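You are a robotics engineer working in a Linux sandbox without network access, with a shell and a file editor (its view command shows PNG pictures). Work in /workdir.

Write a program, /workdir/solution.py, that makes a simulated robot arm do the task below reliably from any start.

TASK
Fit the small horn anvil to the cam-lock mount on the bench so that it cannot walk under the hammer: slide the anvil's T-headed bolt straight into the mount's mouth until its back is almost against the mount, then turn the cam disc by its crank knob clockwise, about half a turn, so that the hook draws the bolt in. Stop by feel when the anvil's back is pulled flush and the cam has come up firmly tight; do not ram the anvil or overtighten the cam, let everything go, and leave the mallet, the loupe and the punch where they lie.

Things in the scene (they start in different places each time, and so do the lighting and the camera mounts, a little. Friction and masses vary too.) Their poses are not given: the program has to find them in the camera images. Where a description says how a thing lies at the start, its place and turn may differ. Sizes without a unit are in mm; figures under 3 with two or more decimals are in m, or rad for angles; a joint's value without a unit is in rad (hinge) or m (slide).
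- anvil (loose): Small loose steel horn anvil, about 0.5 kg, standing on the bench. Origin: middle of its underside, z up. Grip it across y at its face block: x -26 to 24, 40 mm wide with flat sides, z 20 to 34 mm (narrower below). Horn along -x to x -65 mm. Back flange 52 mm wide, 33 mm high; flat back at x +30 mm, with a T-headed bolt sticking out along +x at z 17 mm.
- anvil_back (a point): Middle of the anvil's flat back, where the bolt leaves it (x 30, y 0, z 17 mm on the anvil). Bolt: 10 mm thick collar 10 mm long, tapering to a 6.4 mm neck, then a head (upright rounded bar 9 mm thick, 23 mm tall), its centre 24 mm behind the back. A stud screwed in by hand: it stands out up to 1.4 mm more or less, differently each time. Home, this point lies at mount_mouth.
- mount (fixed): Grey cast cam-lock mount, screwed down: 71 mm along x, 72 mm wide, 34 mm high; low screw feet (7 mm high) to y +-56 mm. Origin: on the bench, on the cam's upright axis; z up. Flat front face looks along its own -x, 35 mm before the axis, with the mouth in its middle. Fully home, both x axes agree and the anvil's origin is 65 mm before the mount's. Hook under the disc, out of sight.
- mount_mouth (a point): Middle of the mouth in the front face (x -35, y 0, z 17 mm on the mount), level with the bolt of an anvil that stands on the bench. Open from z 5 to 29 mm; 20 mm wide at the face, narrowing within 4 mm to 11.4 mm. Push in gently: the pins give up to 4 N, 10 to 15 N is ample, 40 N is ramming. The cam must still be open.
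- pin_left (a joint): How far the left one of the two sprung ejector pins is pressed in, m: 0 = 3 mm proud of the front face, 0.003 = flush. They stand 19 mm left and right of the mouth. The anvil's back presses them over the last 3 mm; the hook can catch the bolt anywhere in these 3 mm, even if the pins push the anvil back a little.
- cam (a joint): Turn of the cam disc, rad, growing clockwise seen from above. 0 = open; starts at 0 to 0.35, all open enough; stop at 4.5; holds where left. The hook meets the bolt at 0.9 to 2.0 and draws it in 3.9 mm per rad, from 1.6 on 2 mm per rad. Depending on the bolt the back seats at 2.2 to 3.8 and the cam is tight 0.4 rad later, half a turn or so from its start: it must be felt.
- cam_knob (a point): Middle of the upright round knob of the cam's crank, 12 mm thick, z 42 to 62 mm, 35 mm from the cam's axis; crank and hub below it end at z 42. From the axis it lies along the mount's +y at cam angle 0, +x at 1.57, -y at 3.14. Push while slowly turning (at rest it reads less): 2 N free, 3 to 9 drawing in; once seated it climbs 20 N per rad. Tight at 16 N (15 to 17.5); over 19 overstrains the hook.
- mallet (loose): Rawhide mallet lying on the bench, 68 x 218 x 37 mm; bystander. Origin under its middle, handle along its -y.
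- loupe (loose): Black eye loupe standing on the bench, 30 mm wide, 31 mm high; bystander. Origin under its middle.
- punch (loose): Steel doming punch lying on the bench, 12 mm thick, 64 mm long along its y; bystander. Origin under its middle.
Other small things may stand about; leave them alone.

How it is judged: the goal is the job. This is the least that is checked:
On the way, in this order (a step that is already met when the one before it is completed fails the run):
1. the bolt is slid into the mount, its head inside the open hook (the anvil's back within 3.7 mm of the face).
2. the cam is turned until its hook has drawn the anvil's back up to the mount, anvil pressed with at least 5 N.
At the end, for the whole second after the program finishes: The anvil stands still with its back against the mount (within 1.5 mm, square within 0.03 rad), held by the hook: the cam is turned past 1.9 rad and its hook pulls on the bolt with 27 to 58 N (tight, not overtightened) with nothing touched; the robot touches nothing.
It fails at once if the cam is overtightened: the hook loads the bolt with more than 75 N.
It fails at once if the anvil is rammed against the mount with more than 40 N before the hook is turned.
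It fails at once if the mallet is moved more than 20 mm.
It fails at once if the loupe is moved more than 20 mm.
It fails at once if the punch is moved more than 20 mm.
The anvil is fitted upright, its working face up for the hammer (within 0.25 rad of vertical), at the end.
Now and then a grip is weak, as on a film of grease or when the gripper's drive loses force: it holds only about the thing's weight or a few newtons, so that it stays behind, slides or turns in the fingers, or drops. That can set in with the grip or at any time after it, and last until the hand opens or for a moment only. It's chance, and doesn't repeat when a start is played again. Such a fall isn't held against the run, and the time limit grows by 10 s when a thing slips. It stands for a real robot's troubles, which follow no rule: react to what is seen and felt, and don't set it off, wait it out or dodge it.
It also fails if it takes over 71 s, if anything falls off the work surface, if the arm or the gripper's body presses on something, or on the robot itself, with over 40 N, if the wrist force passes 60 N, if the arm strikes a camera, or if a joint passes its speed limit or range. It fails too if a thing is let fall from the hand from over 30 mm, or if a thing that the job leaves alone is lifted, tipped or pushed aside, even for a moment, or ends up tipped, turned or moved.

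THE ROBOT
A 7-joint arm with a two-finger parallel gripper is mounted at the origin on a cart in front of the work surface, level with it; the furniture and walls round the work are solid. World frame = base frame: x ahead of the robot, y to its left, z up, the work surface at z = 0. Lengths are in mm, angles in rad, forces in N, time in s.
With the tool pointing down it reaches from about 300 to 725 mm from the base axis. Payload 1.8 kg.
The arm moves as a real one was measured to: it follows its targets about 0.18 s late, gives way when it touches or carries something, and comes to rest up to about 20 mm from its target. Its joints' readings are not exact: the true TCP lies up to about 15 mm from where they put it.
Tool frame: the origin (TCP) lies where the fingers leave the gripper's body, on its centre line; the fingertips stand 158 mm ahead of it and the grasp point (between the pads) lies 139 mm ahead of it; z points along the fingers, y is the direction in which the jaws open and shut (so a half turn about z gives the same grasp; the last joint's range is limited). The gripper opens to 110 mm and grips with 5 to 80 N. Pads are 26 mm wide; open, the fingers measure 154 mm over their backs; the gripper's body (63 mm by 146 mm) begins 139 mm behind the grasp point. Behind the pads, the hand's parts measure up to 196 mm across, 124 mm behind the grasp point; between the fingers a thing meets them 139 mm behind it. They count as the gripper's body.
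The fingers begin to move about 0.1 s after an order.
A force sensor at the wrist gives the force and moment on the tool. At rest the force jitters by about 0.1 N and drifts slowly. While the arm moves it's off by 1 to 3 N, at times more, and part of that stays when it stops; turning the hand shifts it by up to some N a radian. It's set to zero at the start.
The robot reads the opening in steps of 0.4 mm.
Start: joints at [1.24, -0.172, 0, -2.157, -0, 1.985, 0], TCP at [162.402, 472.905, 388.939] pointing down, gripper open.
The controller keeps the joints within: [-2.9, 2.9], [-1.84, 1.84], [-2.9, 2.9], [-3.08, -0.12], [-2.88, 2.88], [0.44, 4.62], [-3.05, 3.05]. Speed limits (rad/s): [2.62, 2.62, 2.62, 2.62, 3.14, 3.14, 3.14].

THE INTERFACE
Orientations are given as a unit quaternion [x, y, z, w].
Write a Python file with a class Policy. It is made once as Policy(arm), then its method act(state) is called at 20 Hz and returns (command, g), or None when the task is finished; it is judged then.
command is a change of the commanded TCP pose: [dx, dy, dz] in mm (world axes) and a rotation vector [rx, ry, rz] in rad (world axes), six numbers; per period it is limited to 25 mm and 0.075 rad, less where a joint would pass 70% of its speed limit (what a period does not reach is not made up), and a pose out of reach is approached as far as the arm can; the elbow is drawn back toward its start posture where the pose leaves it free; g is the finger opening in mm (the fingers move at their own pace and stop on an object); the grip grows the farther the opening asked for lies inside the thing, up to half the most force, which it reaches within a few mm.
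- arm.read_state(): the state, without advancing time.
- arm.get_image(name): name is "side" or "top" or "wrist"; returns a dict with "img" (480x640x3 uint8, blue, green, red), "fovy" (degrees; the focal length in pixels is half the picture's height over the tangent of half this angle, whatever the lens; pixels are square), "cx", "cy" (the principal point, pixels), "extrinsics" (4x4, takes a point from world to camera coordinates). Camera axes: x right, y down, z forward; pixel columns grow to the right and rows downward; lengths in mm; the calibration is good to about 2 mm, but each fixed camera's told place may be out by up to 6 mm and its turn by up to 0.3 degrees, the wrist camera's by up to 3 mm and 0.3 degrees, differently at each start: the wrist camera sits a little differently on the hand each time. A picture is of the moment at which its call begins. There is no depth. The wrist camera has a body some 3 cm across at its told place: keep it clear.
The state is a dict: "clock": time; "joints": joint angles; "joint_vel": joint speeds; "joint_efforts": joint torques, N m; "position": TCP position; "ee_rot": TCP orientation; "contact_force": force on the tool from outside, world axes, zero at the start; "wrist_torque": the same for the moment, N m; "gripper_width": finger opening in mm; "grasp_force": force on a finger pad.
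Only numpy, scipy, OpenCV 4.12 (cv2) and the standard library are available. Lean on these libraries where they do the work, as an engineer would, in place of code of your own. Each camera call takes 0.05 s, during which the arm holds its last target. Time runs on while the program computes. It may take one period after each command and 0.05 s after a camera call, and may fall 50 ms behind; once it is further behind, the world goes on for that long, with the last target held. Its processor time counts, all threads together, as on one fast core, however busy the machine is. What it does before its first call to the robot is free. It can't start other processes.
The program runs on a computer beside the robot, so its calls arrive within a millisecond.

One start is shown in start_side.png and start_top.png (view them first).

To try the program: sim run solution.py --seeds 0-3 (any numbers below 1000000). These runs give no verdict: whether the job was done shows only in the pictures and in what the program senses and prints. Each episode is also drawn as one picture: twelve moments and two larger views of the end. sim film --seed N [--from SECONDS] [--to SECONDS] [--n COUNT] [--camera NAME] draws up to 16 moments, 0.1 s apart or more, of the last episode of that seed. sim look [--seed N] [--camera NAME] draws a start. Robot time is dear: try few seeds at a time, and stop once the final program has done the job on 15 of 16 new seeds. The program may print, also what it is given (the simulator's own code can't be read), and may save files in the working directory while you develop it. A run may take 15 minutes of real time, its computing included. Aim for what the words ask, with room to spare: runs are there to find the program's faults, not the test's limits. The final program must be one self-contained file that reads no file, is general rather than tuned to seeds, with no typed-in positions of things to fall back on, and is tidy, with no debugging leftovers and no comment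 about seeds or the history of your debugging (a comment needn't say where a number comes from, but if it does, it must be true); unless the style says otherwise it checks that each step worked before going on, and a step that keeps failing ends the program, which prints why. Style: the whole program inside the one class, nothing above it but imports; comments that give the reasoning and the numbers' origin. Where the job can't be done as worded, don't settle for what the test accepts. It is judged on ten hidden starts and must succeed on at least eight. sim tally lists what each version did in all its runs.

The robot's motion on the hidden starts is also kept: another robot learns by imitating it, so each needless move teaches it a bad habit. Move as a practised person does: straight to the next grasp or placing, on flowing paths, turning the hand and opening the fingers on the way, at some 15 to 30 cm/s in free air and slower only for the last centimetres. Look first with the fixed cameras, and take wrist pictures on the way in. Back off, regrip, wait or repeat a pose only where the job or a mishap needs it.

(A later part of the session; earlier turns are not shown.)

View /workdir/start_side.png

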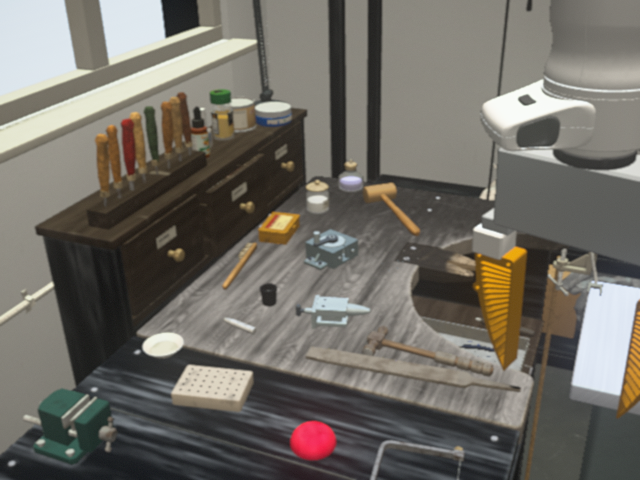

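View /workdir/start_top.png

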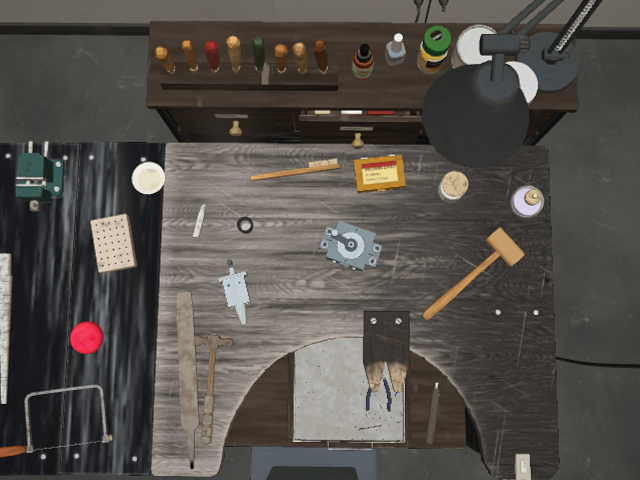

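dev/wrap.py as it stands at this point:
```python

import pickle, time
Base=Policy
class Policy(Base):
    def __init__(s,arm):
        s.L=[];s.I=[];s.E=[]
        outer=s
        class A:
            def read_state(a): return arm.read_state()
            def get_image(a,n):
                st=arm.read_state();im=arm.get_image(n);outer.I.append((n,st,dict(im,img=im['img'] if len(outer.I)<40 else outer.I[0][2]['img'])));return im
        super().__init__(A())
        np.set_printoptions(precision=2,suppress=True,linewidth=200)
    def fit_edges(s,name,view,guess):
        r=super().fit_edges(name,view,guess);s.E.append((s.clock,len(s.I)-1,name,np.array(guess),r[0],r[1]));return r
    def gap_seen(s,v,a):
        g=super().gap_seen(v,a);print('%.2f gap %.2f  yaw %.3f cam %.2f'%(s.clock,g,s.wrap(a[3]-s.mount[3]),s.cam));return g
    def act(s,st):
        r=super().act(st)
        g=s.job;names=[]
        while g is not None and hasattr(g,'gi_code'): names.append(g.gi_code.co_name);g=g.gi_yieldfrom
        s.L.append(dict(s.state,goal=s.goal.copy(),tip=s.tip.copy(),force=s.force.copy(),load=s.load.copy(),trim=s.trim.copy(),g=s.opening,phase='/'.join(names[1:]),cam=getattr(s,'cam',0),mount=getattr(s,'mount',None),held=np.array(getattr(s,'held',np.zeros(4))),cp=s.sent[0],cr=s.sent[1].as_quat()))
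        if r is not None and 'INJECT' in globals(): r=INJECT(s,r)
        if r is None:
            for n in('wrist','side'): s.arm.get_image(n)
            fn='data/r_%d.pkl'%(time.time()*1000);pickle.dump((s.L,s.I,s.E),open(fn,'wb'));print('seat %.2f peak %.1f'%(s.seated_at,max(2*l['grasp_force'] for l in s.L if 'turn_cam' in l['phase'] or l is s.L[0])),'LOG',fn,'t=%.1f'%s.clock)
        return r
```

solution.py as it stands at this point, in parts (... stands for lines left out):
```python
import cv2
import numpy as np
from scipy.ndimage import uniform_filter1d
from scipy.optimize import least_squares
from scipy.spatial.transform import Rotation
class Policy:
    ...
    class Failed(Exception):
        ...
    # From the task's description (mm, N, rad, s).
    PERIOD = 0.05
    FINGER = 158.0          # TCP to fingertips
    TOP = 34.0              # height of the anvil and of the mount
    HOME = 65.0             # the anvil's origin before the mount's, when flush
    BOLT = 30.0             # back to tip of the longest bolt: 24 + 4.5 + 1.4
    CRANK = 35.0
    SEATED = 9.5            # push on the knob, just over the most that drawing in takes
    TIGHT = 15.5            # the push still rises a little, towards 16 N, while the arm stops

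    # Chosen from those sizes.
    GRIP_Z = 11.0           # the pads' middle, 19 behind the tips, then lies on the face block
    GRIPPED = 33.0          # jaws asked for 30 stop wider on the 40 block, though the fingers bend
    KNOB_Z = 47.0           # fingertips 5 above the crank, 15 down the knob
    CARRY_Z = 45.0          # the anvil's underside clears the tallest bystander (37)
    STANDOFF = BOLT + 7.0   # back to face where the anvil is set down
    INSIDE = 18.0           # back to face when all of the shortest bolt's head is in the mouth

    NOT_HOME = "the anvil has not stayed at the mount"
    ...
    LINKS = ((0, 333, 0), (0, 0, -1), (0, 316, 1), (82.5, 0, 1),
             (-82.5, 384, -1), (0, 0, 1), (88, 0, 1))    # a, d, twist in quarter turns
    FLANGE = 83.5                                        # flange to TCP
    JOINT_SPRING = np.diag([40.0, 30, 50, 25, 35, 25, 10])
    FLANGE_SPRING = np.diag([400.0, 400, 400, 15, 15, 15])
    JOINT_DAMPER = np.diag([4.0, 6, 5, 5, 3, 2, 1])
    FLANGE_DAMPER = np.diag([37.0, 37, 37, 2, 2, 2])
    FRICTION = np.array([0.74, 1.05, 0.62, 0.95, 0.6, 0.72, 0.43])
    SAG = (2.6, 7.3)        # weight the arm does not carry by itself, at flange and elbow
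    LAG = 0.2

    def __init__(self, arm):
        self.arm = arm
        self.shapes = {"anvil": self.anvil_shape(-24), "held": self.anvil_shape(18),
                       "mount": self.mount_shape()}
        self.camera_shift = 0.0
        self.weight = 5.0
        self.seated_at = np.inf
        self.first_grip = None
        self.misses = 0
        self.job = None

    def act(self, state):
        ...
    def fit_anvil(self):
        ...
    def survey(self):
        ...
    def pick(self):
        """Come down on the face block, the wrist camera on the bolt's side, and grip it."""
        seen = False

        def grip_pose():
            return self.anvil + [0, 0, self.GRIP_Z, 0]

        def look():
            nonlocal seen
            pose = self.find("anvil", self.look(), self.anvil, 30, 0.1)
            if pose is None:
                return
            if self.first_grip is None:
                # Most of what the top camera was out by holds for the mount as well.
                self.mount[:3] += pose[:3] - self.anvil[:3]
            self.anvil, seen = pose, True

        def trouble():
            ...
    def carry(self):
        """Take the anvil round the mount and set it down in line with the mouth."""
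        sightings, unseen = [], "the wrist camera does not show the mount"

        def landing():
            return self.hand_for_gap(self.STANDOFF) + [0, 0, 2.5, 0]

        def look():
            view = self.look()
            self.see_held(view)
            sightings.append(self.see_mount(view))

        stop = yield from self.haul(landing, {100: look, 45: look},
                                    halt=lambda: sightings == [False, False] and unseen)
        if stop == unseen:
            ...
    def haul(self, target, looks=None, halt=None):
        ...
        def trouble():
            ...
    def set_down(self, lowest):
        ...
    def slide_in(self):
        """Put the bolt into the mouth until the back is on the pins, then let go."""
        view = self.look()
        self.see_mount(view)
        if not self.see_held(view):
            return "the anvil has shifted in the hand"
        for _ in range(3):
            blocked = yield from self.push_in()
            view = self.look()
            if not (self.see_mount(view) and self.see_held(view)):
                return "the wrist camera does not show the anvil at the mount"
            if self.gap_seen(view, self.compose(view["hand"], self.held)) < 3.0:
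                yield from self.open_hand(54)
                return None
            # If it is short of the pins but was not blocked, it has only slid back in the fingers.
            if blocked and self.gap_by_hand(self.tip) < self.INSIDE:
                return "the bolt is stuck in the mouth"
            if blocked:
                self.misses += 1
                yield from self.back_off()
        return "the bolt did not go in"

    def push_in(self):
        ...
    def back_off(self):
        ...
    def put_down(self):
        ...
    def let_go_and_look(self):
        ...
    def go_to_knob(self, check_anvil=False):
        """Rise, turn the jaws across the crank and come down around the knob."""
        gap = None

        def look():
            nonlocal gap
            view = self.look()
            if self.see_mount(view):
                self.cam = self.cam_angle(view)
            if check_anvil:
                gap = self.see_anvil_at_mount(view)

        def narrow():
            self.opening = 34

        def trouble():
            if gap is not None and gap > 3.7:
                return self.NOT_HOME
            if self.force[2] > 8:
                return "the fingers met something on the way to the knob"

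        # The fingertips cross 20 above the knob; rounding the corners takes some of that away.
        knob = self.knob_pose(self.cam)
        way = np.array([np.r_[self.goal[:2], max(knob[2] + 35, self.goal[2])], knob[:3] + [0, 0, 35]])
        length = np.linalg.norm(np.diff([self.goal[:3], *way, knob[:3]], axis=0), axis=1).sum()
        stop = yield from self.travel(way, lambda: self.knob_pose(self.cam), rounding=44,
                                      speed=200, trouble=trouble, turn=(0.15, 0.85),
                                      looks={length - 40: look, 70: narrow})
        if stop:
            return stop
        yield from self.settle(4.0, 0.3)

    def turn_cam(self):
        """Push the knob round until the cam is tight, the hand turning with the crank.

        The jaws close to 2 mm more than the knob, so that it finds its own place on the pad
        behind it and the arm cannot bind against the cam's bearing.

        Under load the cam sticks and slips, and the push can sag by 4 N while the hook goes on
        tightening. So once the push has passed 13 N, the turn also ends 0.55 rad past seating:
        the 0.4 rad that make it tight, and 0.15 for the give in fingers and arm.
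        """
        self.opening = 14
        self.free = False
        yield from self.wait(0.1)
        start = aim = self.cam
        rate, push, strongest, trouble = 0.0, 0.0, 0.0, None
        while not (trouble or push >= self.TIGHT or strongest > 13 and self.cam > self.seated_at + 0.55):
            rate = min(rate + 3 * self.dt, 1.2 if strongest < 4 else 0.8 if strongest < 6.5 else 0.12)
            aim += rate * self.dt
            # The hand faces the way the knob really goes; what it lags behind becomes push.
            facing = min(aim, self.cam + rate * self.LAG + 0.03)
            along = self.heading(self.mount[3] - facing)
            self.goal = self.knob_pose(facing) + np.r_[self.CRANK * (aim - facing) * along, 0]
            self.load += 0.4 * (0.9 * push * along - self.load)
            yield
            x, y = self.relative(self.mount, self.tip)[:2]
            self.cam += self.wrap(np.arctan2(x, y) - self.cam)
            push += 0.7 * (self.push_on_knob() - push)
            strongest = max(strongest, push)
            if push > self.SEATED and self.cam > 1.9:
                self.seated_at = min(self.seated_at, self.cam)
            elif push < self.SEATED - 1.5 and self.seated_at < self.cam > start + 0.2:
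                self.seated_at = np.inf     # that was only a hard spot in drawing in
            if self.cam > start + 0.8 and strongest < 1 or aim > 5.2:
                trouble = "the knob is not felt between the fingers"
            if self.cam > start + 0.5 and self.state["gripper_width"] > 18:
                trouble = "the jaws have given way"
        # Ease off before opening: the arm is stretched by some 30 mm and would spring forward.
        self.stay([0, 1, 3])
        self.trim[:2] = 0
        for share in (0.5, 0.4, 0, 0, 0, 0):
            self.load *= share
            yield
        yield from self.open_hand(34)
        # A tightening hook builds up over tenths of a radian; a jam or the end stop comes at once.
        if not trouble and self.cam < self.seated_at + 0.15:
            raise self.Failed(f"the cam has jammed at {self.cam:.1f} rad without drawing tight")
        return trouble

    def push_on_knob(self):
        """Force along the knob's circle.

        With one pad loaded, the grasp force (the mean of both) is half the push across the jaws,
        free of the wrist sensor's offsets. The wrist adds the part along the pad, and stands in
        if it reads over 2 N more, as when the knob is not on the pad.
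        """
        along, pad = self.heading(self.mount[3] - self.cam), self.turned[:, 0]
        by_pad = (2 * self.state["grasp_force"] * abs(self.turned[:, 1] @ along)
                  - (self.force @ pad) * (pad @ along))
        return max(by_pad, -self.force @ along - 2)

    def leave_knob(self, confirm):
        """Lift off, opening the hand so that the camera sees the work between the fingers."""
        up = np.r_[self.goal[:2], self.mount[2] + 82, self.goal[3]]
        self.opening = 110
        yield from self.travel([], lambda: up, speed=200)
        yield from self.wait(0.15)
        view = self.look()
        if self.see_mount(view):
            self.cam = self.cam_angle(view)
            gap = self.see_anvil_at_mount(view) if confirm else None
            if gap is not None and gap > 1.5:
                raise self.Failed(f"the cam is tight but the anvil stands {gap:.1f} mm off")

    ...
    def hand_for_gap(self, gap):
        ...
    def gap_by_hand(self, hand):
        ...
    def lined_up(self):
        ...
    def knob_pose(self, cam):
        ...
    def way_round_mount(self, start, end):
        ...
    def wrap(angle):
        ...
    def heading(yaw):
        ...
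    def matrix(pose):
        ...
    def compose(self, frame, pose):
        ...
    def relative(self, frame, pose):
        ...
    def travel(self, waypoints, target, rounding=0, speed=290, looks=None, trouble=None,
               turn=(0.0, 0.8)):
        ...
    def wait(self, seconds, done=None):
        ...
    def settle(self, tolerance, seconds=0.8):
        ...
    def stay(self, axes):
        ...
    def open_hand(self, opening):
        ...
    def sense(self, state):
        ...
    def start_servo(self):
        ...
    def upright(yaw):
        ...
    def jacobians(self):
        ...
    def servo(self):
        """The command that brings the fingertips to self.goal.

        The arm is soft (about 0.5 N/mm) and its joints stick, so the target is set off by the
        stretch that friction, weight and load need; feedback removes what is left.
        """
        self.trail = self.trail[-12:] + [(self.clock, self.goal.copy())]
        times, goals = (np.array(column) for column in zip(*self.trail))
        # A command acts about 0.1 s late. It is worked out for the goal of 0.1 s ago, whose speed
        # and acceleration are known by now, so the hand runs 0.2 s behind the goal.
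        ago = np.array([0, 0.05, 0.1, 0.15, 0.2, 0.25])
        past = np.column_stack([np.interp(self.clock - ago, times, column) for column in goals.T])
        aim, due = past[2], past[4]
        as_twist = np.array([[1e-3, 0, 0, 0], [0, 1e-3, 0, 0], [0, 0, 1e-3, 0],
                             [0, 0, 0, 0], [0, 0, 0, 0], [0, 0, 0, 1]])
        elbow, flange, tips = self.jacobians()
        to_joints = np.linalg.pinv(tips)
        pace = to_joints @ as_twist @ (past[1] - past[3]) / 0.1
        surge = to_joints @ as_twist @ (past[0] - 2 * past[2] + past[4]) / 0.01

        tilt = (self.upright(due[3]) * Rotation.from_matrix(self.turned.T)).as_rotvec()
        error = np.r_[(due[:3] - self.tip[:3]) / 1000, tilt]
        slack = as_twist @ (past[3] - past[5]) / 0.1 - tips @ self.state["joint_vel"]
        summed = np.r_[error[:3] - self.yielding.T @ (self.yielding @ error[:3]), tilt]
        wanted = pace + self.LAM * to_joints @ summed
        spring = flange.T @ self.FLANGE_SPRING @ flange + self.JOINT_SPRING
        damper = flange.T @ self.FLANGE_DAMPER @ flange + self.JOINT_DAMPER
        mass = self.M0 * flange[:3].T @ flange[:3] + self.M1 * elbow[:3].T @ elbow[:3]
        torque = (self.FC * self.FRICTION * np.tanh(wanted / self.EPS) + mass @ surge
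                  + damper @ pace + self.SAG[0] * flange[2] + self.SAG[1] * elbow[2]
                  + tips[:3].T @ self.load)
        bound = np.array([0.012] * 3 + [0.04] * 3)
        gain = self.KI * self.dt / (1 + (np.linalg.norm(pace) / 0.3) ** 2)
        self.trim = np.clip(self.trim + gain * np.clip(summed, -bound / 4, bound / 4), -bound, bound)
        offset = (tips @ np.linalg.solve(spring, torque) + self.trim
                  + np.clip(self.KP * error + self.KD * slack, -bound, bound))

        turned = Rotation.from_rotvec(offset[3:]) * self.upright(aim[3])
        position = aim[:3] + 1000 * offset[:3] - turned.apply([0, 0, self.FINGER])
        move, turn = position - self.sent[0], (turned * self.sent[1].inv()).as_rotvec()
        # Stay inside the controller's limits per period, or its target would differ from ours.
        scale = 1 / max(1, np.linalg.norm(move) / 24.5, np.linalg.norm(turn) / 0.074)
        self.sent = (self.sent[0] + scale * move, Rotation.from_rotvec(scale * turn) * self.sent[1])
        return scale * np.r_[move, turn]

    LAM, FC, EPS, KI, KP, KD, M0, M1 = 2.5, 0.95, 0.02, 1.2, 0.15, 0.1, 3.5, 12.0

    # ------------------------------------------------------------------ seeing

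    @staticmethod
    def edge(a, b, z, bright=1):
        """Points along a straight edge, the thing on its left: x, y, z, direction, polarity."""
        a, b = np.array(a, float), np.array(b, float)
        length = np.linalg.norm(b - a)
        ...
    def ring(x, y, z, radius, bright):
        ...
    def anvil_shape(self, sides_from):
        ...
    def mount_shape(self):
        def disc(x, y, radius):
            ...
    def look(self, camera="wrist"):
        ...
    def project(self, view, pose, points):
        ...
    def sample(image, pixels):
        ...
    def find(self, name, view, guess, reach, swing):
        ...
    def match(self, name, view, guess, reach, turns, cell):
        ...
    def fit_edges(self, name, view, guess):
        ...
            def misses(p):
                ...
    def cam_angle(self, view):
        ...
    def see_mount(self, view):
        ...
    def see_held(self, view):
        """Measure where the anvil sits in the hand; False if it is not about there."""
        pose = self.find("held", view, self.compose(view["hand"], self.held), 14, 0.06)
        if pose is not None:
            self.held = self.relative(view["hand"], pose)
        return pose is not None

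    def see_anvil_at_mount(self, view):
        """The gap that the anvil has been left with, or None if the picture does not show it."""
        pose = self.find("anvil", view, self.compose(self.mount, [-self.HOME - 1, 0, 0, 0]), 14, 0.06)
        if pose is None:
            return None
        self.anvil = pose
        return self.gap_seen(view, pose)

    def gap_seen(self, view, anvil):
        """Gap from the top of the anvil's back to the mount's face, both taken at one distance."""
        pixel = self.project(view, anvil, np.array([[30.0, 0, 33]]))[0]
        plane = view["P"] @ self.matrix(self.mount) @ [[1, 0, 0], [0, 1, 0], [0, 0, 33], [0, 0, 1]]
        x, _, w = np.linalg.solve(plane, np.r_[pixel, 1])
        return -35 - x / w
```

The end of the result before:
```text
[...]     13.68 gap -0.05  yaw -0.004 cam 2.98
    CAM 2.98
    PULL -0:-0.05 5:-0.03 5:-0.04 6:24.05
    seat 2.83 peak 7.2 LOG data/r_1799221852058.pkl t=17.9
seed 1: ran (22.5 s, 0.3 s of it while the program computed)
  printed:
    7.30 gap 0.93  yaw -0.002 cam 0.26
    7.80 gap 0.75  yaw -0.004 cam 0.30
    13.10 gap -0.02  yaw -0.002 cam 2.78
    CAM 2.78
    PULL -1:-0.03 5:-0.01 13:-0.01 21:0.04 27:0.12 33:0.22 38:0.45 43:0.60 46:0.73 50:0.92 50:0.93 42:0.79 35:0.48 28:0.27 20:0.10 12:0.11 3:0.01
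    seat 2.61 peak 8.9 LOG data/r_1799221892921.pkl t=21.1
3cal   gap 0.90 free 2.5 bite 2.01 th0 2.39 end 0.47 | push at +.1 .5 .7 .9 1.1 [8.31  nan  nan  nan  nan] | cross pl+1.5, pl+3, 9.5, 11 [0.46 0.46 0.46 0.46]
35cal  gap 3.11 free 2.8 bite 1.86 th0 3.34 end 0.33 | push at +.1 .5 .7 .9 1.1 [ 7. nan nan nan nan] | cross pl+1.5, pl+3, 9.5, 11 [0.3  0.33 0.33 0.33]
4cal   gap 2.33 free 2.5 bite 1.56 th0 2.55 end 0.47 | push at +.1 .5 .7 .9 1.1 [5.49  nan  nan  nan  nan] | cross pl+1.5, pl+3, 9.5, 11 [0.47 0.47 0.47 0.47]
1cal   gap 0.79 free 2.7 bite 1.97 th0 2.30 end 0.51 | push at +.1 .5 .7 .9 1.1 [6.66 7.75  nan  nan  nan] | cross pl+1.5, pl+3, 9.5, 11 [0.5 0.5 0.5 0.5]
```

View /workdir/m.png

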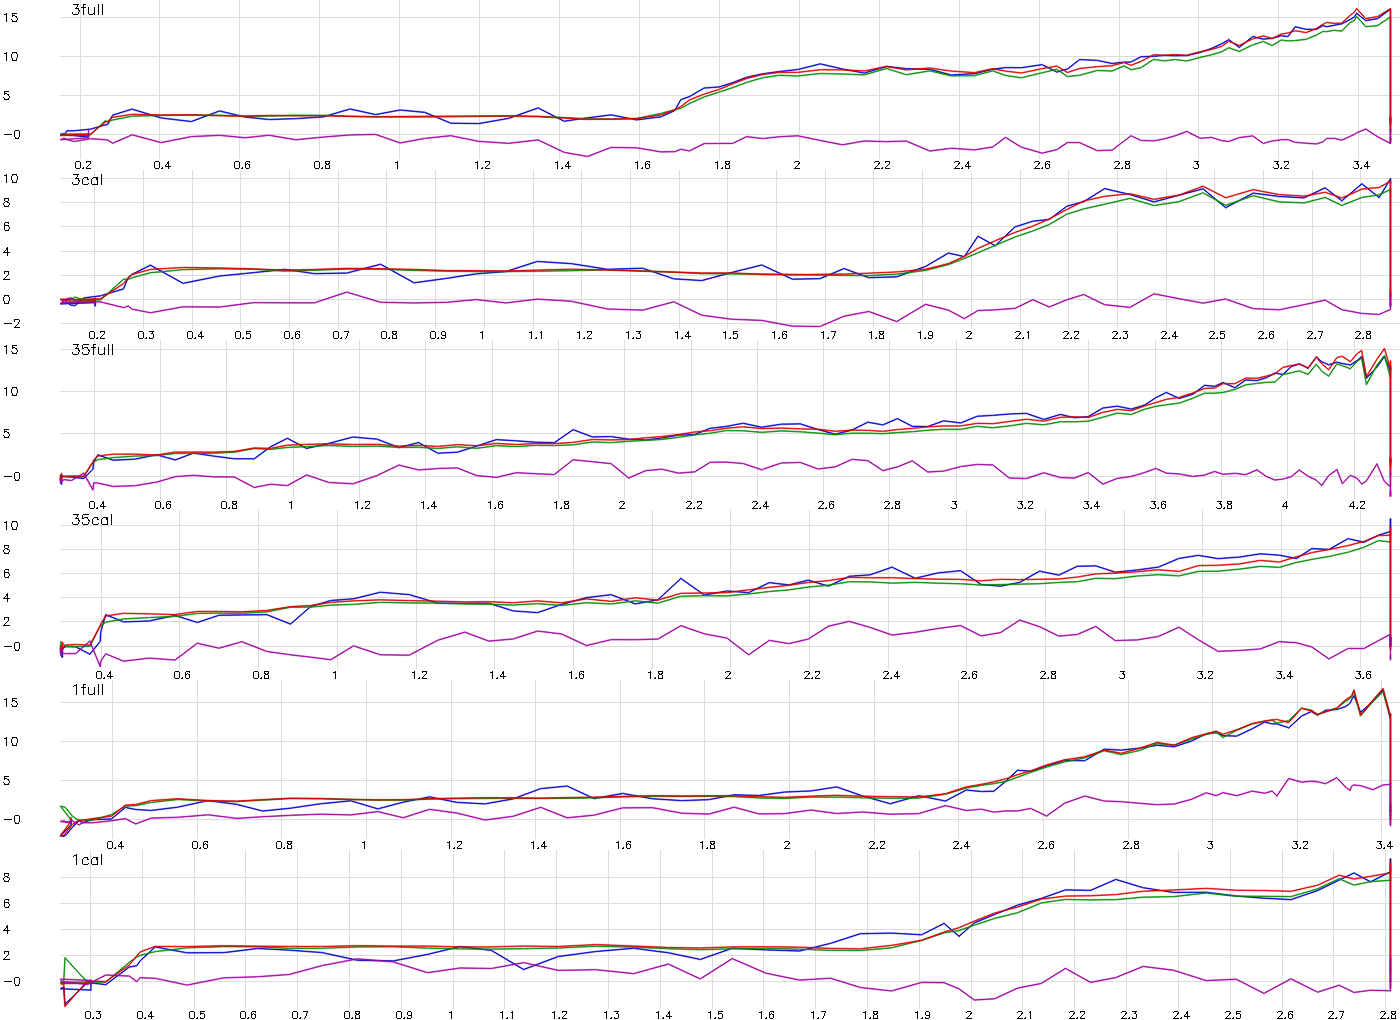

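```bash
cd /workdir && cat > dev/rule.py <<'P'
import sys,pickle;sys.path[:0]=['.','dev']
import numpy as np
from solution import Policy
from scipy.spatial.transform import Rotation as R
class A:
    def read_state(s): return s.st
    def get_image(s,n): return s.im
a=A();p=Policy(a);p.sense=lambda s:None
for s in sys.argv[1:]:
    L,I,E=pickle.load(open('data/s%s.pkl'%s,'rb'));T=[l for l in L if l['phase'].endswith('turn_cam')]
    t0=T[0]['clock'];e=[e for e in E if e[2]=='anvil' and e[0]<t0 and e[5]>.5][-1];m=[x for x in E if x[1]==e[1] and x[2]=='mount'][-1]
    _,a.st,a.im=I[e[1]];v=p.look();p.mount=p.fit_edges('mount',v,m[4])[0];gap=p.gap_seen(v,p.fit_edges('anvil',v,e[4])[0])
    push=0;strong=0;bite=0;An,D=[0,1.6,5],[0,6.24,13.04]
    for l in T:
        p.state=l;p.cam=l['cam'];p.mount=l['mount'];p.force=l['force'];p.turned=R.from_quat(l['ee_rot']).as_matrix()
        push+=.6*(p.push_on_knob()-push)
        if p.cam>.8: strong=max(strong,push)
        if push<4 and strong<5: bite=p.cam
        seat=np.interp(np.interp(bite-.08,An,D)+gap,D,An)
        lim=np.clip(11.2-10*(p.cam-seat-.8),9.8,13) if p.cam>2 else 16
        if push>=lim: break
    print('%-7s gap %.2f bite %.2f seat %.2f stop %.2f past %.2f push %.1f %s'%(s,gap,bite,seat,p.cam,p.cam-seat,push,'' if push>=lim else 'NOT REACHED'))
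P
python3 dev/rule.py 1full 5 6 16 31 27a 35full 22 33 3full 4full 2fast 2slow 2mid
```

```text
1full   gap 0.09 bite 2.42 seat 2.38 stop 3.12 past 0.74 push 11.9 
5       gap 0.70 bite 2.17 seat 2.44 stop 3.31 past 0.86 push 11.2 
6       gap 0.82 bite 2.43 seat 2.76 stop 3.66 past 0.90 push 10.8 
16      gap 0.95 bite 2.43 seat 2.83 stop 3.72 past 0.89 push 10.4 
31      gap 0.68 bite 1.91 seat 2.17 stop 3.07 past 0.89 push 10.8 
27a     gap 1.73 bite 1.48 seat 2.07 stop 2.77 past 0.70 push 12.7 
35full  gap 3.00 bite 1.96 seat 3.38 stop 4.08 past 0.71 push 12.8 
22      gap 2.37 bite 1.65 seat 2.73 stop 3.59 past 0.86 push 10.8 
33      gap 1.66 bite 1.88 seat 2.63 stop 3.45 past 0.82 push 11.2 
3full   gap 1.48 bite 1.72 seat 2.38 stop 3.16 past 0.78 push 11.7 
4full   gap 1.33 bite 1.98 seat 2.56 stop 3.43 past 0.87 push 10.5 
2fast   gap 1.86 bite 2.14 seat 2.99 stop 3.89 past 0.90 push 11.1 
2slow   gap 0.85 bite 2.65 seat 2.99 stop 3.90 past 0.91 push 10.3 
2mid    gap 0.97 bite 2.53 seat 2.94 stop 3.85 past 0.91 push 10.7
```

```bash
cd /workdir && python3 - <<'P'
s=open('solution.py').read()
def rep(a,b):
    global s
    assert s.count(a)==1,(s.count(a),a)
    s=s.replace(a,b)
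def block(a,b,new):
    global s
    i=s.index(a);j=s.index(b,i);s=s[:i]+new+s[j:]
block('    SEATED = 9.5','\n    # Chosen from','''    STROKE = ([0, 1.6, 4.5], [0, 6.24, 12.04])      # cam angle against the hook's travel
''')
rep('''        self.seated_at = np.inf
        self.first_grip''','''        self.bite = 0.0         # cam angle at which the hook was felt to take the bolt
        self.bitten = False
        self.first_grip''')
rep('''            if self.gap_seen(view, self.compose(view["hand"], self.held)) < 3.0:
''','''            self.gap = self.gap_seen(view, self.compose(view["hand"], self.held))
            if self.gap < 3.0:
''')
rep('''        gap = None

        def look():
            nonlocal gap
            view = self.look()''','''
        def look():
            view = self.look()''')
rep('''            if check_anvil:
                gap = self.see_anvil_at_mount(view)
''','''            if check_anvil:
                self.see_anvil_at_mount(view)
''')
rep('''            if gap is not None and gap > 3.7:''','''            if self.gap > 3.7:''')
block('    def turn_cam(self):','    def push_on_knob(self):','''    def turn_cam(self):
        """Push the knob round until the cam is tight, the hand turning with the crank.

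        The jaws close to 2 mm more than the knob, so that it finds its own place on the pad
        behind it and the arm cannot bind against the cam's bearing.
        """
        self.opening = 14
        self.free = False
        yield from self.wait(0.1)
        start = aim = self.cam
        rate, push, strongest, trouble = 0.0, 0.0, 0.0, None
        while push < self.tight_push() and not trouble:
            rate = min(rate + 3 * self.dt, np.clip(0.17 * (self.tight_push() - push), 0.4, 1.2))
            aim += rate * self.dt
            # The hand faces the way the knob really goes; what it lags behind becomes push.
            facing = min(aim, self.cam + rate * self.LAG + 0.03)
            along = self.heading(self.mount[3] - facing)
            self.goal = self.knob_pose(facing) + np.r_[self.CRANK * (aim - facing) * along, 0]
            self.load += 0.4 * (0.9 * push * along - self.load)
            yield
            x, y = self.relative(self.mount, self.tip)[:2]
            self.cam += self.wrap(np.arctan2(x, y) - self.cam)
            push += 0.6 * (self.push_on_knob() - push)
            strongest = max(strongest, push)
            # Turning freely takes under 3 N; 0.08 rad after the hook meets the bolt it takes 4.
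            self.bitten |= push > 5 and self.cam > 0.8
            if push < 4 and not self.bitten:
                self.bite = self.cam - 0.08
            if self.cam > start + 0.8 and strongest < 1 or aim > 5.2:
                trouble = "the knob is not felt between the fingers"
            if self.cam > start + 0.5 and self.state["gripper_width"] > 18:
                trouble = "the jaws have given way"
        # Ease off before opening: the arm is stretched by over 20 mm and would spring forward.
        self.stay([0, 1, 3])
        self.trim[:2] = 0
        for share in (0.5, 0.4, 0, 0, 0, 0):
            self.load *= share
            yield
        yield from self.open_hand(34)
        if not trouble and not 2.1 < self.cam < 4.45:
            raise self.Failed(f"the cam has come to a stop at {self.cam:.1f} rad without drawing tight")
        return trouble

    def tight_push(self):
        """The push on the knob that means tight, at the angle the cam has reached.

        Pulling the fitted anvil off its seat showed that the hook gains about 50 N per rad from
        the angle at which its travel has used up the gap. The middle of tight, 42 N, comes 0.8 rad
        after that, which is the stated 0.4 rad after the back is felt to seat. On a loose pad the
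        push is then only 10 to 13 N, with the friction; waiting for the stated 16 N would load the
        hook with 60 N or more. Push and angle each err by some 8 N, so both have a say.
        """
        if self.cam < 2.0:      # too early to be tight: 16 N here is a jam
            return 16.0
        angles, travel = self.STROKE
        closed = np.interp(np.interp(self.bite, angles, travel) + self.gap, travel, angles)
        return np.clip(11.2 - 10 * (self.cam - closed - 0.8), 9.8, 13.0)

''')
rep('''            gap = self.see_anvil_at_mount(view) if confirm else None
            if gap is not None and gap > 1.5:
                raise self.Failed(f"the cam is tight but the anvil stands {gap:.1f} mm off")
''','''            if confirm and self.see_anvil_at_mount(view) and self.gap > 1.5:
                raise self.Failed(f"the cam is tight but the anvil stands {self.gap:.1f} mm off")
''')
block('    def see_anvil_at_mount(self','    def gap_seen(','''    def see_anvil_at_mount(self, view):
        """Measure the gap that the anvil has been left with; False if the picture does not show it."""
        pose = self.find("anvil", view, self.compose(self.mount, [-self.HOME - 1, 0, 0, 0]), 14, 0.06)
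        if pose is not None:
            self.anvil, self.gap = pose, self.gap_seen(view, pose)
        return pose is not None

''')
# servo
rep('''    LAM, FC, EPS, KI, KP, KD, M0, M1 = 2.5, 0.95, 0.02, 1.2, 0.15, 0.1, 3.5, 12.0

''','')
rep('''    SAG = (2.6, 7.3)        # weight the arm does not carry by itself, at flange and elbow
    LAG = 0.2
''','''    SAG = (2.6, 7.3)        # N that the arm does not carry by itself, at flange and elbow
    MASS = (3.5, 12.0)      # kg that move with flange and elbow
    LAG = 0.2               # s by which the hand follows its goal
''')
block('''        tilt = (self.upright(due[3])''','''        turned = Rotation.from_rotvec(offset''','''        tilt = (self.upright(due[3]) * Rotation.from_matrix(self.turned.T)).as_rotvec()
        error = np.r_[(due[:3] - self.tip[:3]) / 1000, tilt]
        slack = as_twist @ (past[3] - past[5]) / 0.1 - tips @ self.state["joint_vel"]
        summed = np.r_[error[:3] - self.yielding.T @ (self.yielding @ error[:3]), tilt]

        # Friction is met in the direction each joint should move, an error counting as a wish to
        # close it in 0.4 s; just under all of it, or the joints would hunt.
        friction = 0.95 * self.FRICTION * np.tanh((pace + to_joints @ summed / 0.4) / 0.02)
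        spring = flange.T @ self.FLANGE_SPRING @ flange + self.JOINT_SPRING
        damper = flange.T @ self.FLANGE_DAMPER @ flange + self.JOINT_DAMPER
        mass = self.MASS[0] * flange[:3].T @ flange[:3] + self.MASS[1] * elbow[:3].T @ elbow[:3]
        torque = (friction + mass @ surge + damper @ pace + self.SAG[0] * flange[2]
                  + self.SAG[1] * elbow[2] + tips[:3].T @ self.load)

        # The delay allows only low gains. Errors are summed mainly while slow, and each term is
        # held to 12 mm (6 N), so that a blocked hand does not press hard.
        bound = np.array([0.012] * 3 + [0.04] * 3)
        gain = 1.2 * self.dt / (1 + (np.linalg.norm(pace) / 0.3) ** 2)
        self.trim = np.clip(self.trim + gain * np.clip(summed, -bound / 4, bound / 4), -bound, bound)
        offset = (tips @ np.linalg.solve(spring, torque) + self.trim
                  + np.clip(0.15 * error + 0.1 * slack, -bound, bound))

''')
open('solution.py','w').write(s)
w=open('dev/wrap.py').read()
w=w.replace("print('seat %.2f peak %.1f'%(s.seated_at,","print('bite %.2f peak %.1f'%(s.bite,")
open('dev/wrap.py','w').write(w)
P
cat -n solution.py | sed -n 1,450p; awk 'length>100{print FILENAME": "FNR": "length}' solution.py
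```

```text
     1	import cv2
     2	import numpy as np
     3	from scipy.ndimage import uniform_filter1d
     4	from scipy.optimize import least_squares
     5	from scipy.spatial.transform import Rotation
     6	
     7	
     8	class Policy:
     9	    """Slides the anvil's bolt into the cam-lock mount and turns the cam tight by feel.
    10	
    11	    A pose is [x, y, z, yaw]: of a thing's origin, or of the point between the fingertips with
    12	    the tool pointing down. The top camera gives first guesses. The wrist camera corrects them
    13	    on the way in; it shares the error of the joint readings, so that error drops out.
    14	    Each step of the job is a generator that yields once per control period.
    15	    """
    16	
    17	    class Failed(Exception):
    18	        """A step keeps failing, or cannot be repeated safely."""
    19	
    20	    # From the task's description (mm, N, rad, s).
    21	    PERIOD = 0.05
    22	    FINGER = 158.0          # TCP to fingertips
    23	    TOP = 34.0              # height of the anvil and of the mount
    24	    HOME = 65.0             # the anvil's origin before the mount's, when flush
    25	    BOLT = 30.0             # back to tip of the longest bolt: 24 + 4.5 + 1.4
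    26	    CRANK = 35.0
    27	    STROKE = ([0, 1.6, 4.5], [0, 6.24, 12.04])      # cam angle against the hook's travel
    28	
    29	    # Chosen from those sizes.
    30	    GRIP_Z = 11.0           # the pads' middle, 19 behind the tips, then lies on the face block
    31	    GRIPPED = 33.0          # jaws asked for 30 stop wider on the 40 block, though the fingers bend
    32	    KNOB_Z = 47.0           # fingertips 5 above the crank, 15 down the knob
    33	    CARRY_Z = 45.0          # the anvil's underside clears the tallest bystander (37)
    34	    STANDOFF = BOLT + 7.0   # back to face where the anvil is set down
    35	    INSIDE = 18.0           # back to face when all of the shortest bolt's head is in the mouth
    36	
    37	    NOT_HOME = "the anvil has not stayed at the mount"
    38	
    39	    # The arm as a spring with dry friction, fitted to logged motion and joint torques.
    40	    LINKS = ((0, 333, 0), (0, 0, -1), (0, 316, 1), (82.5, 0, 1),
    41	             (-82.5, 384, -1), (0, 0, 1), (88, 0, 1))    # a, d, twist in quarter turns
    42	    FLANGE = 83.5                                        # flange to TCP
    43	    JOINT_SPRING = np.diag([40.0, 30, 50, 25, 35, 25, 10])
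    44	    FLANGE_SPRING = np.diag([400.0, 400, 400, 15, 15, 15])
    45	    JOINT_DAMPER = np.diag([4.0, 6, 5, 5, 3, 2, 1])
    46	    FLANGE_DAMPER = np.diag([37.0, 37, 37, 2, 2, 2])
    47	    FRICTION = np.array([0.74, 1.05, 0.62, 0.95, 0.6, 0.72, 0.43])
    48	    SAG = (2.6, 7.3)        # N that the arm does not carry by itself, at flange and elbow
    49	    MASS = (3.5, 12.0)      # kg that move with flange and elbow
    50	    LAG = 0.2               # s by which the hand follows its goal
    51	
    52	    def __init__(self, arm):
    53	        self.arm = arm
    54	        self.shapes = {"anvil": self.anvil_shape(-24), "held": self.anvil_shape(18),
    55	                       "mount": self.mount_shape()}
    56	        self.camera_shift = 0.0
    57	        self.weight = 5.0
    58	        self.bite = 0.0         # cam angle at which the hook was felt to take the bolt
    59	        self.bitten = False
    60	        self.first_grip = None
    61	        self.misses = 0
    62	        self.job = None
    63	
    64	    def act(self, state):
    65	        self.sense(state)
    66	        if self.job is None:
    67	            self.start_servo()
    68	            self.job = self.fit_anvil()
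    69	        try:
    70	            next(self.job)
    71	        except StopIteration:
    72	            return None
    73	        except self.Failed as why:
    74	            print("Stopped:", why)
    75	            return None
    76	        return self.servo(), self.opening
    77	
    78	    # ------------------------------------------------------------------ the job
    79	
    80	    def fit_anvil(self):
    81	        self.survey()
    82	        yield
    83	        for _ in range(4):
    84	            trouble = yield from self.pick()
    85	            if not trouble and not self.lined_up():
    86	                trouble = yield from self.carry()
    87	            trouble = trouble or (yield from self.slide_in())
    88	            if not trouble:
    89	                trouble = yield from self.go_to_knob(check_anvil=True)
    90	                if trouble != self.NOT_HOME:
    91	                    break
    92	            print("Taking a new grip:", trouble)
    93	            yield from self.put_down()
    94	            yield from self.let_go_and_look()
    95	        else:
    96	            raise self.Failed("the bolt could not be put into the mount: " + trouble)
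    97	
    98	        for _ in range(3):
    99	            trouble = trouble or (yield from self.turn_cam())
   100	            yield from self.leave_knob(confirm=not trouble)
   101	            if not trouble:
   102	                return
   103	            print("Going back to the knob:", trouble)
   104	            trouble = yield from self.go_to_knob()
   105	        raise self.Failed("the cam could not be turned tight")
   106	
   107	    def survey(self):
   108	        """Find both parts anywhere on the bench within the arm's reach, turned any way."""
   109	        view, ahead = self.look("top"), np.array([450.0, 0, 0, 0])
   110	        self.anvil = self.find("anvil", view, ahead, 400, np.pi)
   111	        self.mount = self.find("mount", view, ahead, 400, np.pi)
   112	        if self.anvil is None or self.mount is None:
   113	            raise self.Failed("the top camera does not show both the anvil and the mount")
   114	        self.cam = self.cam_angle(view)
   115	
   116	    def pick(self):
   117	        """Come down on the face block, the wrist camera on the bolt's side, and grip it."""
   118	        seen = False
   119	
   120	        def grip_pose():
   121	            return self.anvil + [0, 0, self.GRIP_Z, 0]
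   122	
   123	        def look():
   124	            nonlocal seen
   125	            pose = self.find("anvil", self.look(), self.anvil, 30, 0.1)
   126	            if pose is None:
   127	                return
   128	            if self.first_grip is None:
   129	                # Most of what the top camera was out by holds for the mount as well.
   130	                self.mount[:3] += pose[:3] - self.anvil[:3]
   131	            self.anvil, seen = pose, True
   132	
   133	        def trouble():
   134	            if not seen and self.goal[2] < self.anvil[2] + 50:
   135	                return "the wrist camera does not show the anvil"
   136	            if self.force[2] > 8:
   137	                return "the fingers met something on the way down"
   138	
   139	        # 12 mm of room on either side; wider would only come nearer to the bystanders.
   140	        self.opening, self.holding = 64, False
   141	        above = np.r_[self.anvil[:2], np.clip(self.goal[2], self.anvil[2] + 60, self.anvil[2] + 90)]
   142	        stop = yield from self.travel([above], grip_pose, rounding=70, trouble=trouble,
   143	                                      looks={130: look, 60: look})
   144	        if stop:
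   145	            return stop
   146	        yield from self.settle(2.5)
   147	        self.free = False
   148	        self.opening = 30
   149	        yield from self.wait(0.5, lambda: self.state["grasp_force"] > 25)
   150	        if not self.GRIPPED < self.state["gripper_width"] < 44:
   151	            return "the fingers did not close on the face block"
   152	        self.held = self.relative(self.tip, self.anvil) * [1, 0, 1, 0]
   153	        if not self.see_held(self.look()):
   154	            return "the anvil is not in the hand"
   155	        # The gripped anvil lies midway between the jaws, so any offset seen is the camera's own.
   156	        self.camera_shift += self.held[1]
   157	        self.held[1] = 0
   158	        self.holding = self.on_bench = True
   159	        if self.first_grip is None:
   160	            self.first_grip = self.tip.copy()
   161	
   162	    def carry(self):
   163	        """Take the anvil round the mount and set it down in line with the mouth."""
   164	        sightings, unseen = [], "the wrist camera does not show the mount"
   165	
   166	        def landing():
   167	            return self.hand_for_gap(self.STANDOFF) + [0, 0, 2.5, 0]
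   168	
   169	        def look():
   170	            view = self.look()
   171	            self.see_held(view)
   172	            sightings.append(self.see_mount(view))
   173	
   174	        stop = yield from self.haul(landing, {100: look, 45: look},
   175	                                    halt=lambda: sightings == [False, False] and unseen)
   176	        if stop == unseen:
   177	            # Still above the mount's top: look once more, standing still, before coming down.
   178	            yield from self.wait(0.5)
   179	            look()
   180	            if sightings[-1]:
   181	                above = np.r_[landing()[:2], self.goal[2]]
   182	                stop = yield from self.travel([above], landing, rounding=10, speed=120)
   183	        if stop:
   184	            return stop
   185	        # The camera gives the bench's height within 2 mm. If nothing is felt 3.5 below that, the
   186	        # anvil hangs over the cut-out in the bench; at 5.5 the bolt's head would touch.
   187	        self.on_bench = yield from self.set_down(landing()[2] - 6)
   188	
   189	    def haul(self, target, looks=None, halt=None):
   190	        """Lift the anvil over to `target()`, weighing it on the way to know that it is there."""
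   191	        floor, weights = self.tip[2], []
   192	
   193	        def trouble():
   194	            if self.tip[2] > floor + 8 and self.tip[2] > target()[2] + 3:
   195	                weights.append(-self.force[2])
   196	                self.load[2] = self.weight = np.clip(np.mean([5.0] * 4 + weights), 4, 8)
   197	            light = len(weights) >= 4 and np.mean(weights[-4:]) < 1.5
   198	            if light or self.state["gripper_width"] < self.GRIPPED:
   199	                self.holding = False
   200	                return "the anvil has left the hand"
   201	            if np.linalg.norm(self.force) > 18:
   202	                return "the anvil met something on the way"
   203	            return halt and halt()
   204	
   205	        self.load[:] = 0, 0, self.weight
   206	        self.yielding = np.zeros((0, 3))
   207	        return (yield from self.travel(self.way_round_mount(self.goal, target()), target,
   208	                                       rounding=50, speed=220, trouble=trouble, looks=looks))
   209	
   210	    def set_down(self, lowest):
   211	        """Lower the hand until the bench takes half the anvil's weight; False if it does not."""
   212	        while self.force[2] < -self.weight / 2 and self.tip[2] > lowest and self.goal[2] > lowest - 10:
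   213	            self.goal[2] -= 14 * self.dt
   214	            yield
   215	        self.stay([2])
   216	        return self.force[2] >= -self.weight / 2
   217	
   218	    def slide_in(self):
   219	        """Put the bolt into the mouth until the back is on the pins, then let go."""
   220	        view = self.look()
   221	        self.see_mount(view)
   222	        if not self.see_held(view):
   223	            return "the anvil has shifted in the hand"
   224	        for _ in range(3):
   225	            blocked = yield from self.push_in()
   226	            view = self.look()
   227	            if not (self.see_mount(view) and self.see_held(view)):
   228	                return "the wrist camera does not show the anvil at the mount"
   229	            self.gap = self.gap_seen(view, self.compose(view["hand"], self.held))
   230	            if self.gap < 3.0:
   231	                yield from self.open_hand(54)
   232	                return None
   233	            # If it is short of the pins but was not blocked, it has only slid back in the fingers.
   234	            if blocked and self.gap_by_hand(self.tip) < self.INSIDE:
   235	                return "the bolt is stuck in the mouth"
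   236	            if blocked:
   237	                self.misses += 1
   238	                yield from self.back_off()
   239	        return "the bolt did not go in"
   240	
   241	    def push_in(self):
   242	        """Slide along the mount's axis to 2 mm from the face; True if it takes 12 N before.
   243	
   244	        The bolt's head has only 0.5 mm of room above and below, so the bench sets its height: the
   245	        anvil rests on it with about 3 N, which also keeps the drag small. Over the cut-out the
   246	        camera has to do, until the head is in. Too high is then the better side to err on: the
   247	        head's round end guides it down, whereas the flange would catch on the bench's edge.
   248	        """
   249	        axis = self.heading(self.mount[3])
   250	        if self.on_bench:
   251	            self.load[2] = self.weight - 3
   252	        elif self.gap_by_hand(self.tip) > self.BOLT:
   253	            level = self.hand_for_gap(self.gap_by_hand(self.goal))
   254	            level[2] += (2, 4, -1)[self.misses % 3]     # the joints stick 1 to 2 mm short of it
   255	            self.load[2] = self.weight
   256	            yield from self.travel([], lambda: level, speed=60)
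   257	            yield from self.wait(0.4, lambda: abs(level[2] - self.tip[2]) < 2)
   258	        aim, rate, push = self.gap_by_hand(self.goal), 0.0, 0.0
   259	        while self.gap_by_hand(self.tip) > 2.0 and push < 12 and aim > -20:
   260	            rate = min(rate + 200 * self.dt, np.clip(2.5 * aim, 14, 45))
   261	            aim -= rate * self.dt
   262	            line = self.hand_for_gap(aim)
   263	            self.goal[[0, 1, 3]] += 0.5 * (line - self.goal)[[0, 1, 3]]
   264	            push += 0.5 * (-self.force @ axis - push)
   265	            self.load[:2] += 0.3 * (0.7 * max(push, 0) * axis[:2] - self.load[:2])
   266	            self.yielding = np.array([axis])
   267	            if self.on_bench or self.gap_by_hand(self.tip) < self.INSIDE + 4:
   268	                self.yielding = np.array([axis, [0, 0, 1]])
   269	                self.load[2] += 0.12 * np.clip(self.force[2] + self.weight - 3, -3, 3)
   270	                self.load[2] = min(self.load[2], self.weight - 1)   # or a weak grip would creep up
   271	            yield
   272	        # Take the push off before letting go, so that the pins cannot fling the anvil.
   273	        self.stay([0, 1])
   274	        self.load[:2] = 0
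   275	        yield
   276	        return push >= 12
   277	
   278	    def back_off(self):
   279	        back = np.r_[self.hand_for_gap(self.STANDOFF)[:2], self.goal[2:]]
   280	        self.yielding = np.array([[0.0, 0, 1]] if self.on_bench else np.zeros((0, 3)))
   281	        yield from self.travel([], lambda: back, speed=60)
   282	        yield from self.settle(3.0, 0.4)
   283	
   284	    def put_down(self):
   285	        """After a mishap, leave the anvil where it can stand by itself.
   286	
   287	        With the head in the mouth it cannot tip. Further out it may be over the cut-out, so it goes
   288	        back to where it first stood, coming in high because it may hang low in the fingers.
   289	        """
   290	        if np.linalg.norm(self.force) > 8:
   291	            self.stay([0, 1, 2, 3])
   292	        if self.holding and self.state["gripper_width"] > self.GRIPPED:
   293	            if self.lined_up() and self.gap_by_hand(self.tip) < self.INSIDE:
   294	                return
   295	            if self.lined_up():
   296	                yield from self.back_off()
   297	            if not (yield from self.haul(lambda: self.first_grip + [0, 0, 12, 0])):
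   298	                yield from self.set_down(self.first_grip[2] - 8)
   299	
   300	    def let_go_and_look(self):
   301	        """Open the hand, lift clear and find the anvil again, if need be from higher up."""
   302	        guess = self.anvil if self.free else np.r_[self.tip[:2], self.anvil[2], self.tip[3]]
   303	        self.load[:] = 0
   304	        yield from self.open_hand(64)
   305	        for height, opening in ((80, 64), (150, 110)):
   306	            self.opening = opening
   307	            up = np.r_[guess[:2], max(self.goal[2], guess[2] + height), self.goal[3]]
   308	            yield from self.travel([], lambda: up)
   309	            yield from self.wait(0.15)
   310	            view = self.look()
   311	            self.see_mount(view)
   312	            pose = self.find("anvil", view, guess, 30, 0.1)
   313	            if pose is None:
   314	                pose = self.find("anvil", view, guess, 1.2 * height, np.pi)
   315	            if pose is not None:
   316	                self.anvil = pose
   317	                yield
   318	                return
   319	        raise self.Failed("the anvil is not to be seen standing upright on the bench")
   320	
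   321	    def go_to_knob(self, check_anvil=False):
   322	        """Rise, turn the jaws across the crank and come down around the knob."""
   323	
   324	        def look():
   325	            view = self.look()
   326	            if self.see_mount(view):
   327	                self.cam = self.cam_angle(view)
   328	            if check_anvil:
   329	                self.see_anvil_at_mount(view)
   330	
   331	        def narrow():
   332	            self.opening = 34
   333	
   334	        def trouble():
   335	            if self.gap > 3.7:
   336	                return self.NOT_HOME
   337	            if self.force[2] > 8:
   338	                return "the fingers met something on the way to the knob"
   339	
   340	        # The fingertips cross 20 above the knob; rounding the corners takes some of that away.
   341	        knob = self.knob_pose(self.cam)
   342	        way = np.array([np.r_[self.goal[:2], max(knob[2] + 35, self.goal[2])], knob[:3] + [0, 0, 35]])
   343	        length = np.linalg.norm(np.diff([self.goal[:3], *way, knob[:3]], axis=0), axis=1).sum()
   344	        stop = yield from self.travel(way, lambda: self.knob_pose(self.cam), rounding=44,
   345	                                      speed=200, trouble=trouble, turn=(0.15, 0.85),
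   346	                                      looks={length - 40: look, 70: narrow})
   347	        if stop:
   348	            return stop
   349	        yield from self.settle(4.0, 0.3)
   350	
   351	    def turn_cam(self):
   352	        """Push the knob round until the cam is tight, the hand turning with the crank.
   353	
   354	        The jaws close to 2 mm more than the knob, so that it finds its own place on the pad
   355	        behind it and the arm cannot bind against the cam's bearing.
   356	        """
   357	        self.opening = 14
   358	        self.free = False
   359	        yield from self.wait(0.1)
   360	        start = aim = self.cam
   361	        rate, push, strongest, trouble = 0.0, 0.0, 0.0, None
   362	        while push < self.tight_push() and not trouble:
   363	            rate = min(rate + 3 * self.dt, np.clip(0.17 * (self.tight_push() - push), 0.4, 1.2))
   364	            aim += rate * self.dt
   365	            # The hand faces the way the knob really goes; what it lags behind becomes push.
   366	            facing = min(aim, self.cam + rate * self.LAG + 0.03)
   367	            along = self.heading(self.mount[3] - facing)
   368	            self.goal = self.knob_pose(facing) + np.r_[self.CRANK * (aim - facing) * along, 0]
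   369	            self.load += 0.4 * (0.9 * push * along - self.load)
   370	            yield
   371	            x, y = self.relative(self.mount, self.tip)[:2]
   372	            self.cam += self.wrap(np.arctan2(x, y) - self.cam)
   373	            push += 0.6 * (self.push_on_knob() - push)
   374	            strongest = max(strongest, push)
   375	            # Turning freely takes under 3 N; 0.08 rad after the hook meets the bolt it takes 4.
   376	            self.bitten |= push > 5 and self.cam > 0.8
   377	            if push < 4 and not self.bitten:
   378	                self.bite = self.cam - 0.08
   379	            if self.cam > start + 0.8 and strongest < 1 or aim > 5.2:
   380	                trouble = "the knob is not felt between the fingers"
   381	            if self.cam > start + 0.5 and self.state["gripper_width"] > 18:
   382	                trouble = "the jaws have given way"
   383	        # Ease off before opening: the arm is stretched by over 20 mm and would spring forward.
   384	        self.stay([0, 1, 3])
   385	        self.trim[:2] = 0
   386	        for share in (0.5, 0.4, 0, 0, 0, 0):
   387	            self.load *= share
   388	            yield
   389	        yield from self.open_hand(34)
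   390	        if not trouble and not 2.1 < self.cam < 4.45:
   391	            raise self.Failed(f"the cam has come to a stop at {self.cam:.1f} rad without drawing tight")
   392	        return trouble
   393	
   394	    def tight_push(self):
   395	        """The push on the knob that means tight, at the angle the cam has reached.
   396	
   397	        Pulling the fitted anvil off its seat showed that the hook gains about 50 N per rad from
   398	        the angle at which its travel has used up the gap. The middle of tight, 42 N, comes 0.8 rad
   399	        after that, which is the stated 0.4 rad after the back is felt to seat. On a loose pad the
   400	        push is then only 10 to 13 N, with the friction; waiting for the stated 16 N would load the
   401	        hook with 60 N or more. Push and angle each err by some 8 N, so both have a say.
   402	        """
   403	        if self.cam < 2.0:      # too early to be tight: 16 N here is a jam
   404	            return 16.0
   405	        angles, travel = self.STROKE
   406	        closed = np.interp(np.interp(self.bite, angles, travel) + self.gap, travel, angles)
   407	        return np.clip(11.2 - 10 * (self.cam - closed - 0.8), 9.8, 13.0)
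   408	
   409	    def push_on_knob(self):
   410	        """Force along the knob's circle.
   411	
   412	        With one pad loaded, the grasp force (the mean of both) is half the push across the jaws,
   413	        free of the wrist sensor's offsets. The wrist adds the part along the pad, and stands in
   414	        if it reads over 2 N more, as when the knob is not on the pad.
   415	        """
   416	        along, pad = self.heading(self.mount[3] - self.cam), self.turned[:, 0]
   417	        by_pad = (2 * self.state["grasp_force"] * abs(self.turned[:, 1] @ along)
   418	                  - (self.force @ pad) * (pad @ along))
   419	        return max(by_pad, -self.force @ along - 2)
   420	
   421	    def leave_knob(self, confirm):
   422	        """Lift off, opening the hand so that the camera sees the work between the fingers."""
   423	        up = np.r_[self.goal[:2], self.mount[2] + 82, self.goal[3]]
   424	        self.opening = 110
   425	        yield from self.travel([], lambda: up, speed=200)
   426	        yield from self.wait(0.15)
   427	        view = self.look()
   428	        if self.see_mount(view):
   429	            self.cam = self.cam_angle(view)
   430	            if confirm and self.see_anvil_at_mount(view) and self.gap > 1.5:
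   431	                raise self.Failed(f"the cam is tight but the anvil stands {self.gap:.1f} mm off")
   432	
   433	    # ------------------------------------------------------------------ geometry of the job
   434	
   435	    def hand_for_gap(self, gap):
   436	        """Hand pose that puts the held anvil on the mount's axis, its back `gap` from the face."""
   437	        anvil = self.compose(self.mount, [-self.HOME - gap, 0, 0, 0])
   438	        return self.compose(anvil, self.relative(self.held, np.zeros(4)))
   439	
   440	    def gap_by_hand(self, hand):
   441	        return -self.relative(self.mount, self.compose(hand, self.held))[0] - self.HOME
   442	
   443	    def lined_up(self):
   444	        """Whether the held anvil already stands at the mouth, where it must not be lifted."""
   445	        x, y, _, yaw = self.relative(self.mount, self.compose(self.tip, self.held))
   446	        gap, head = -x - self.HOME, abs(y + 54 * np.sin(yaw))
   447	        return (-3 < gap < self.BOLT and head < 10
   448	                or -3 < gap < self.STANDOFF + 10 and head < 5 and abs(yaw) < 0.15)
   449	
   450	    def knob_pose(self, cam):
solution.py: 212: 103
solution.py: 342: 102
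solution.py: 391: 104
solution.py: 467: 102
solution.py: 557: 103
solution.py: 600: 103
solution.py: 665: 101
solution.py: 707: 104
solution.py: 709: 104
solution.py: 711: 101
solution.py: 748: 106
solution.py: 764: 102
solution.py: 775: 101
solution.py: 785: 101
solution.py: 795: 107
solution.py: 802: 105
solution.py: 809: 101
solution.py: 827: 103
solution.py: 829: 102
solution.py: 853: 111
solution.py: 870: 103
solution.py: 871: 102
```

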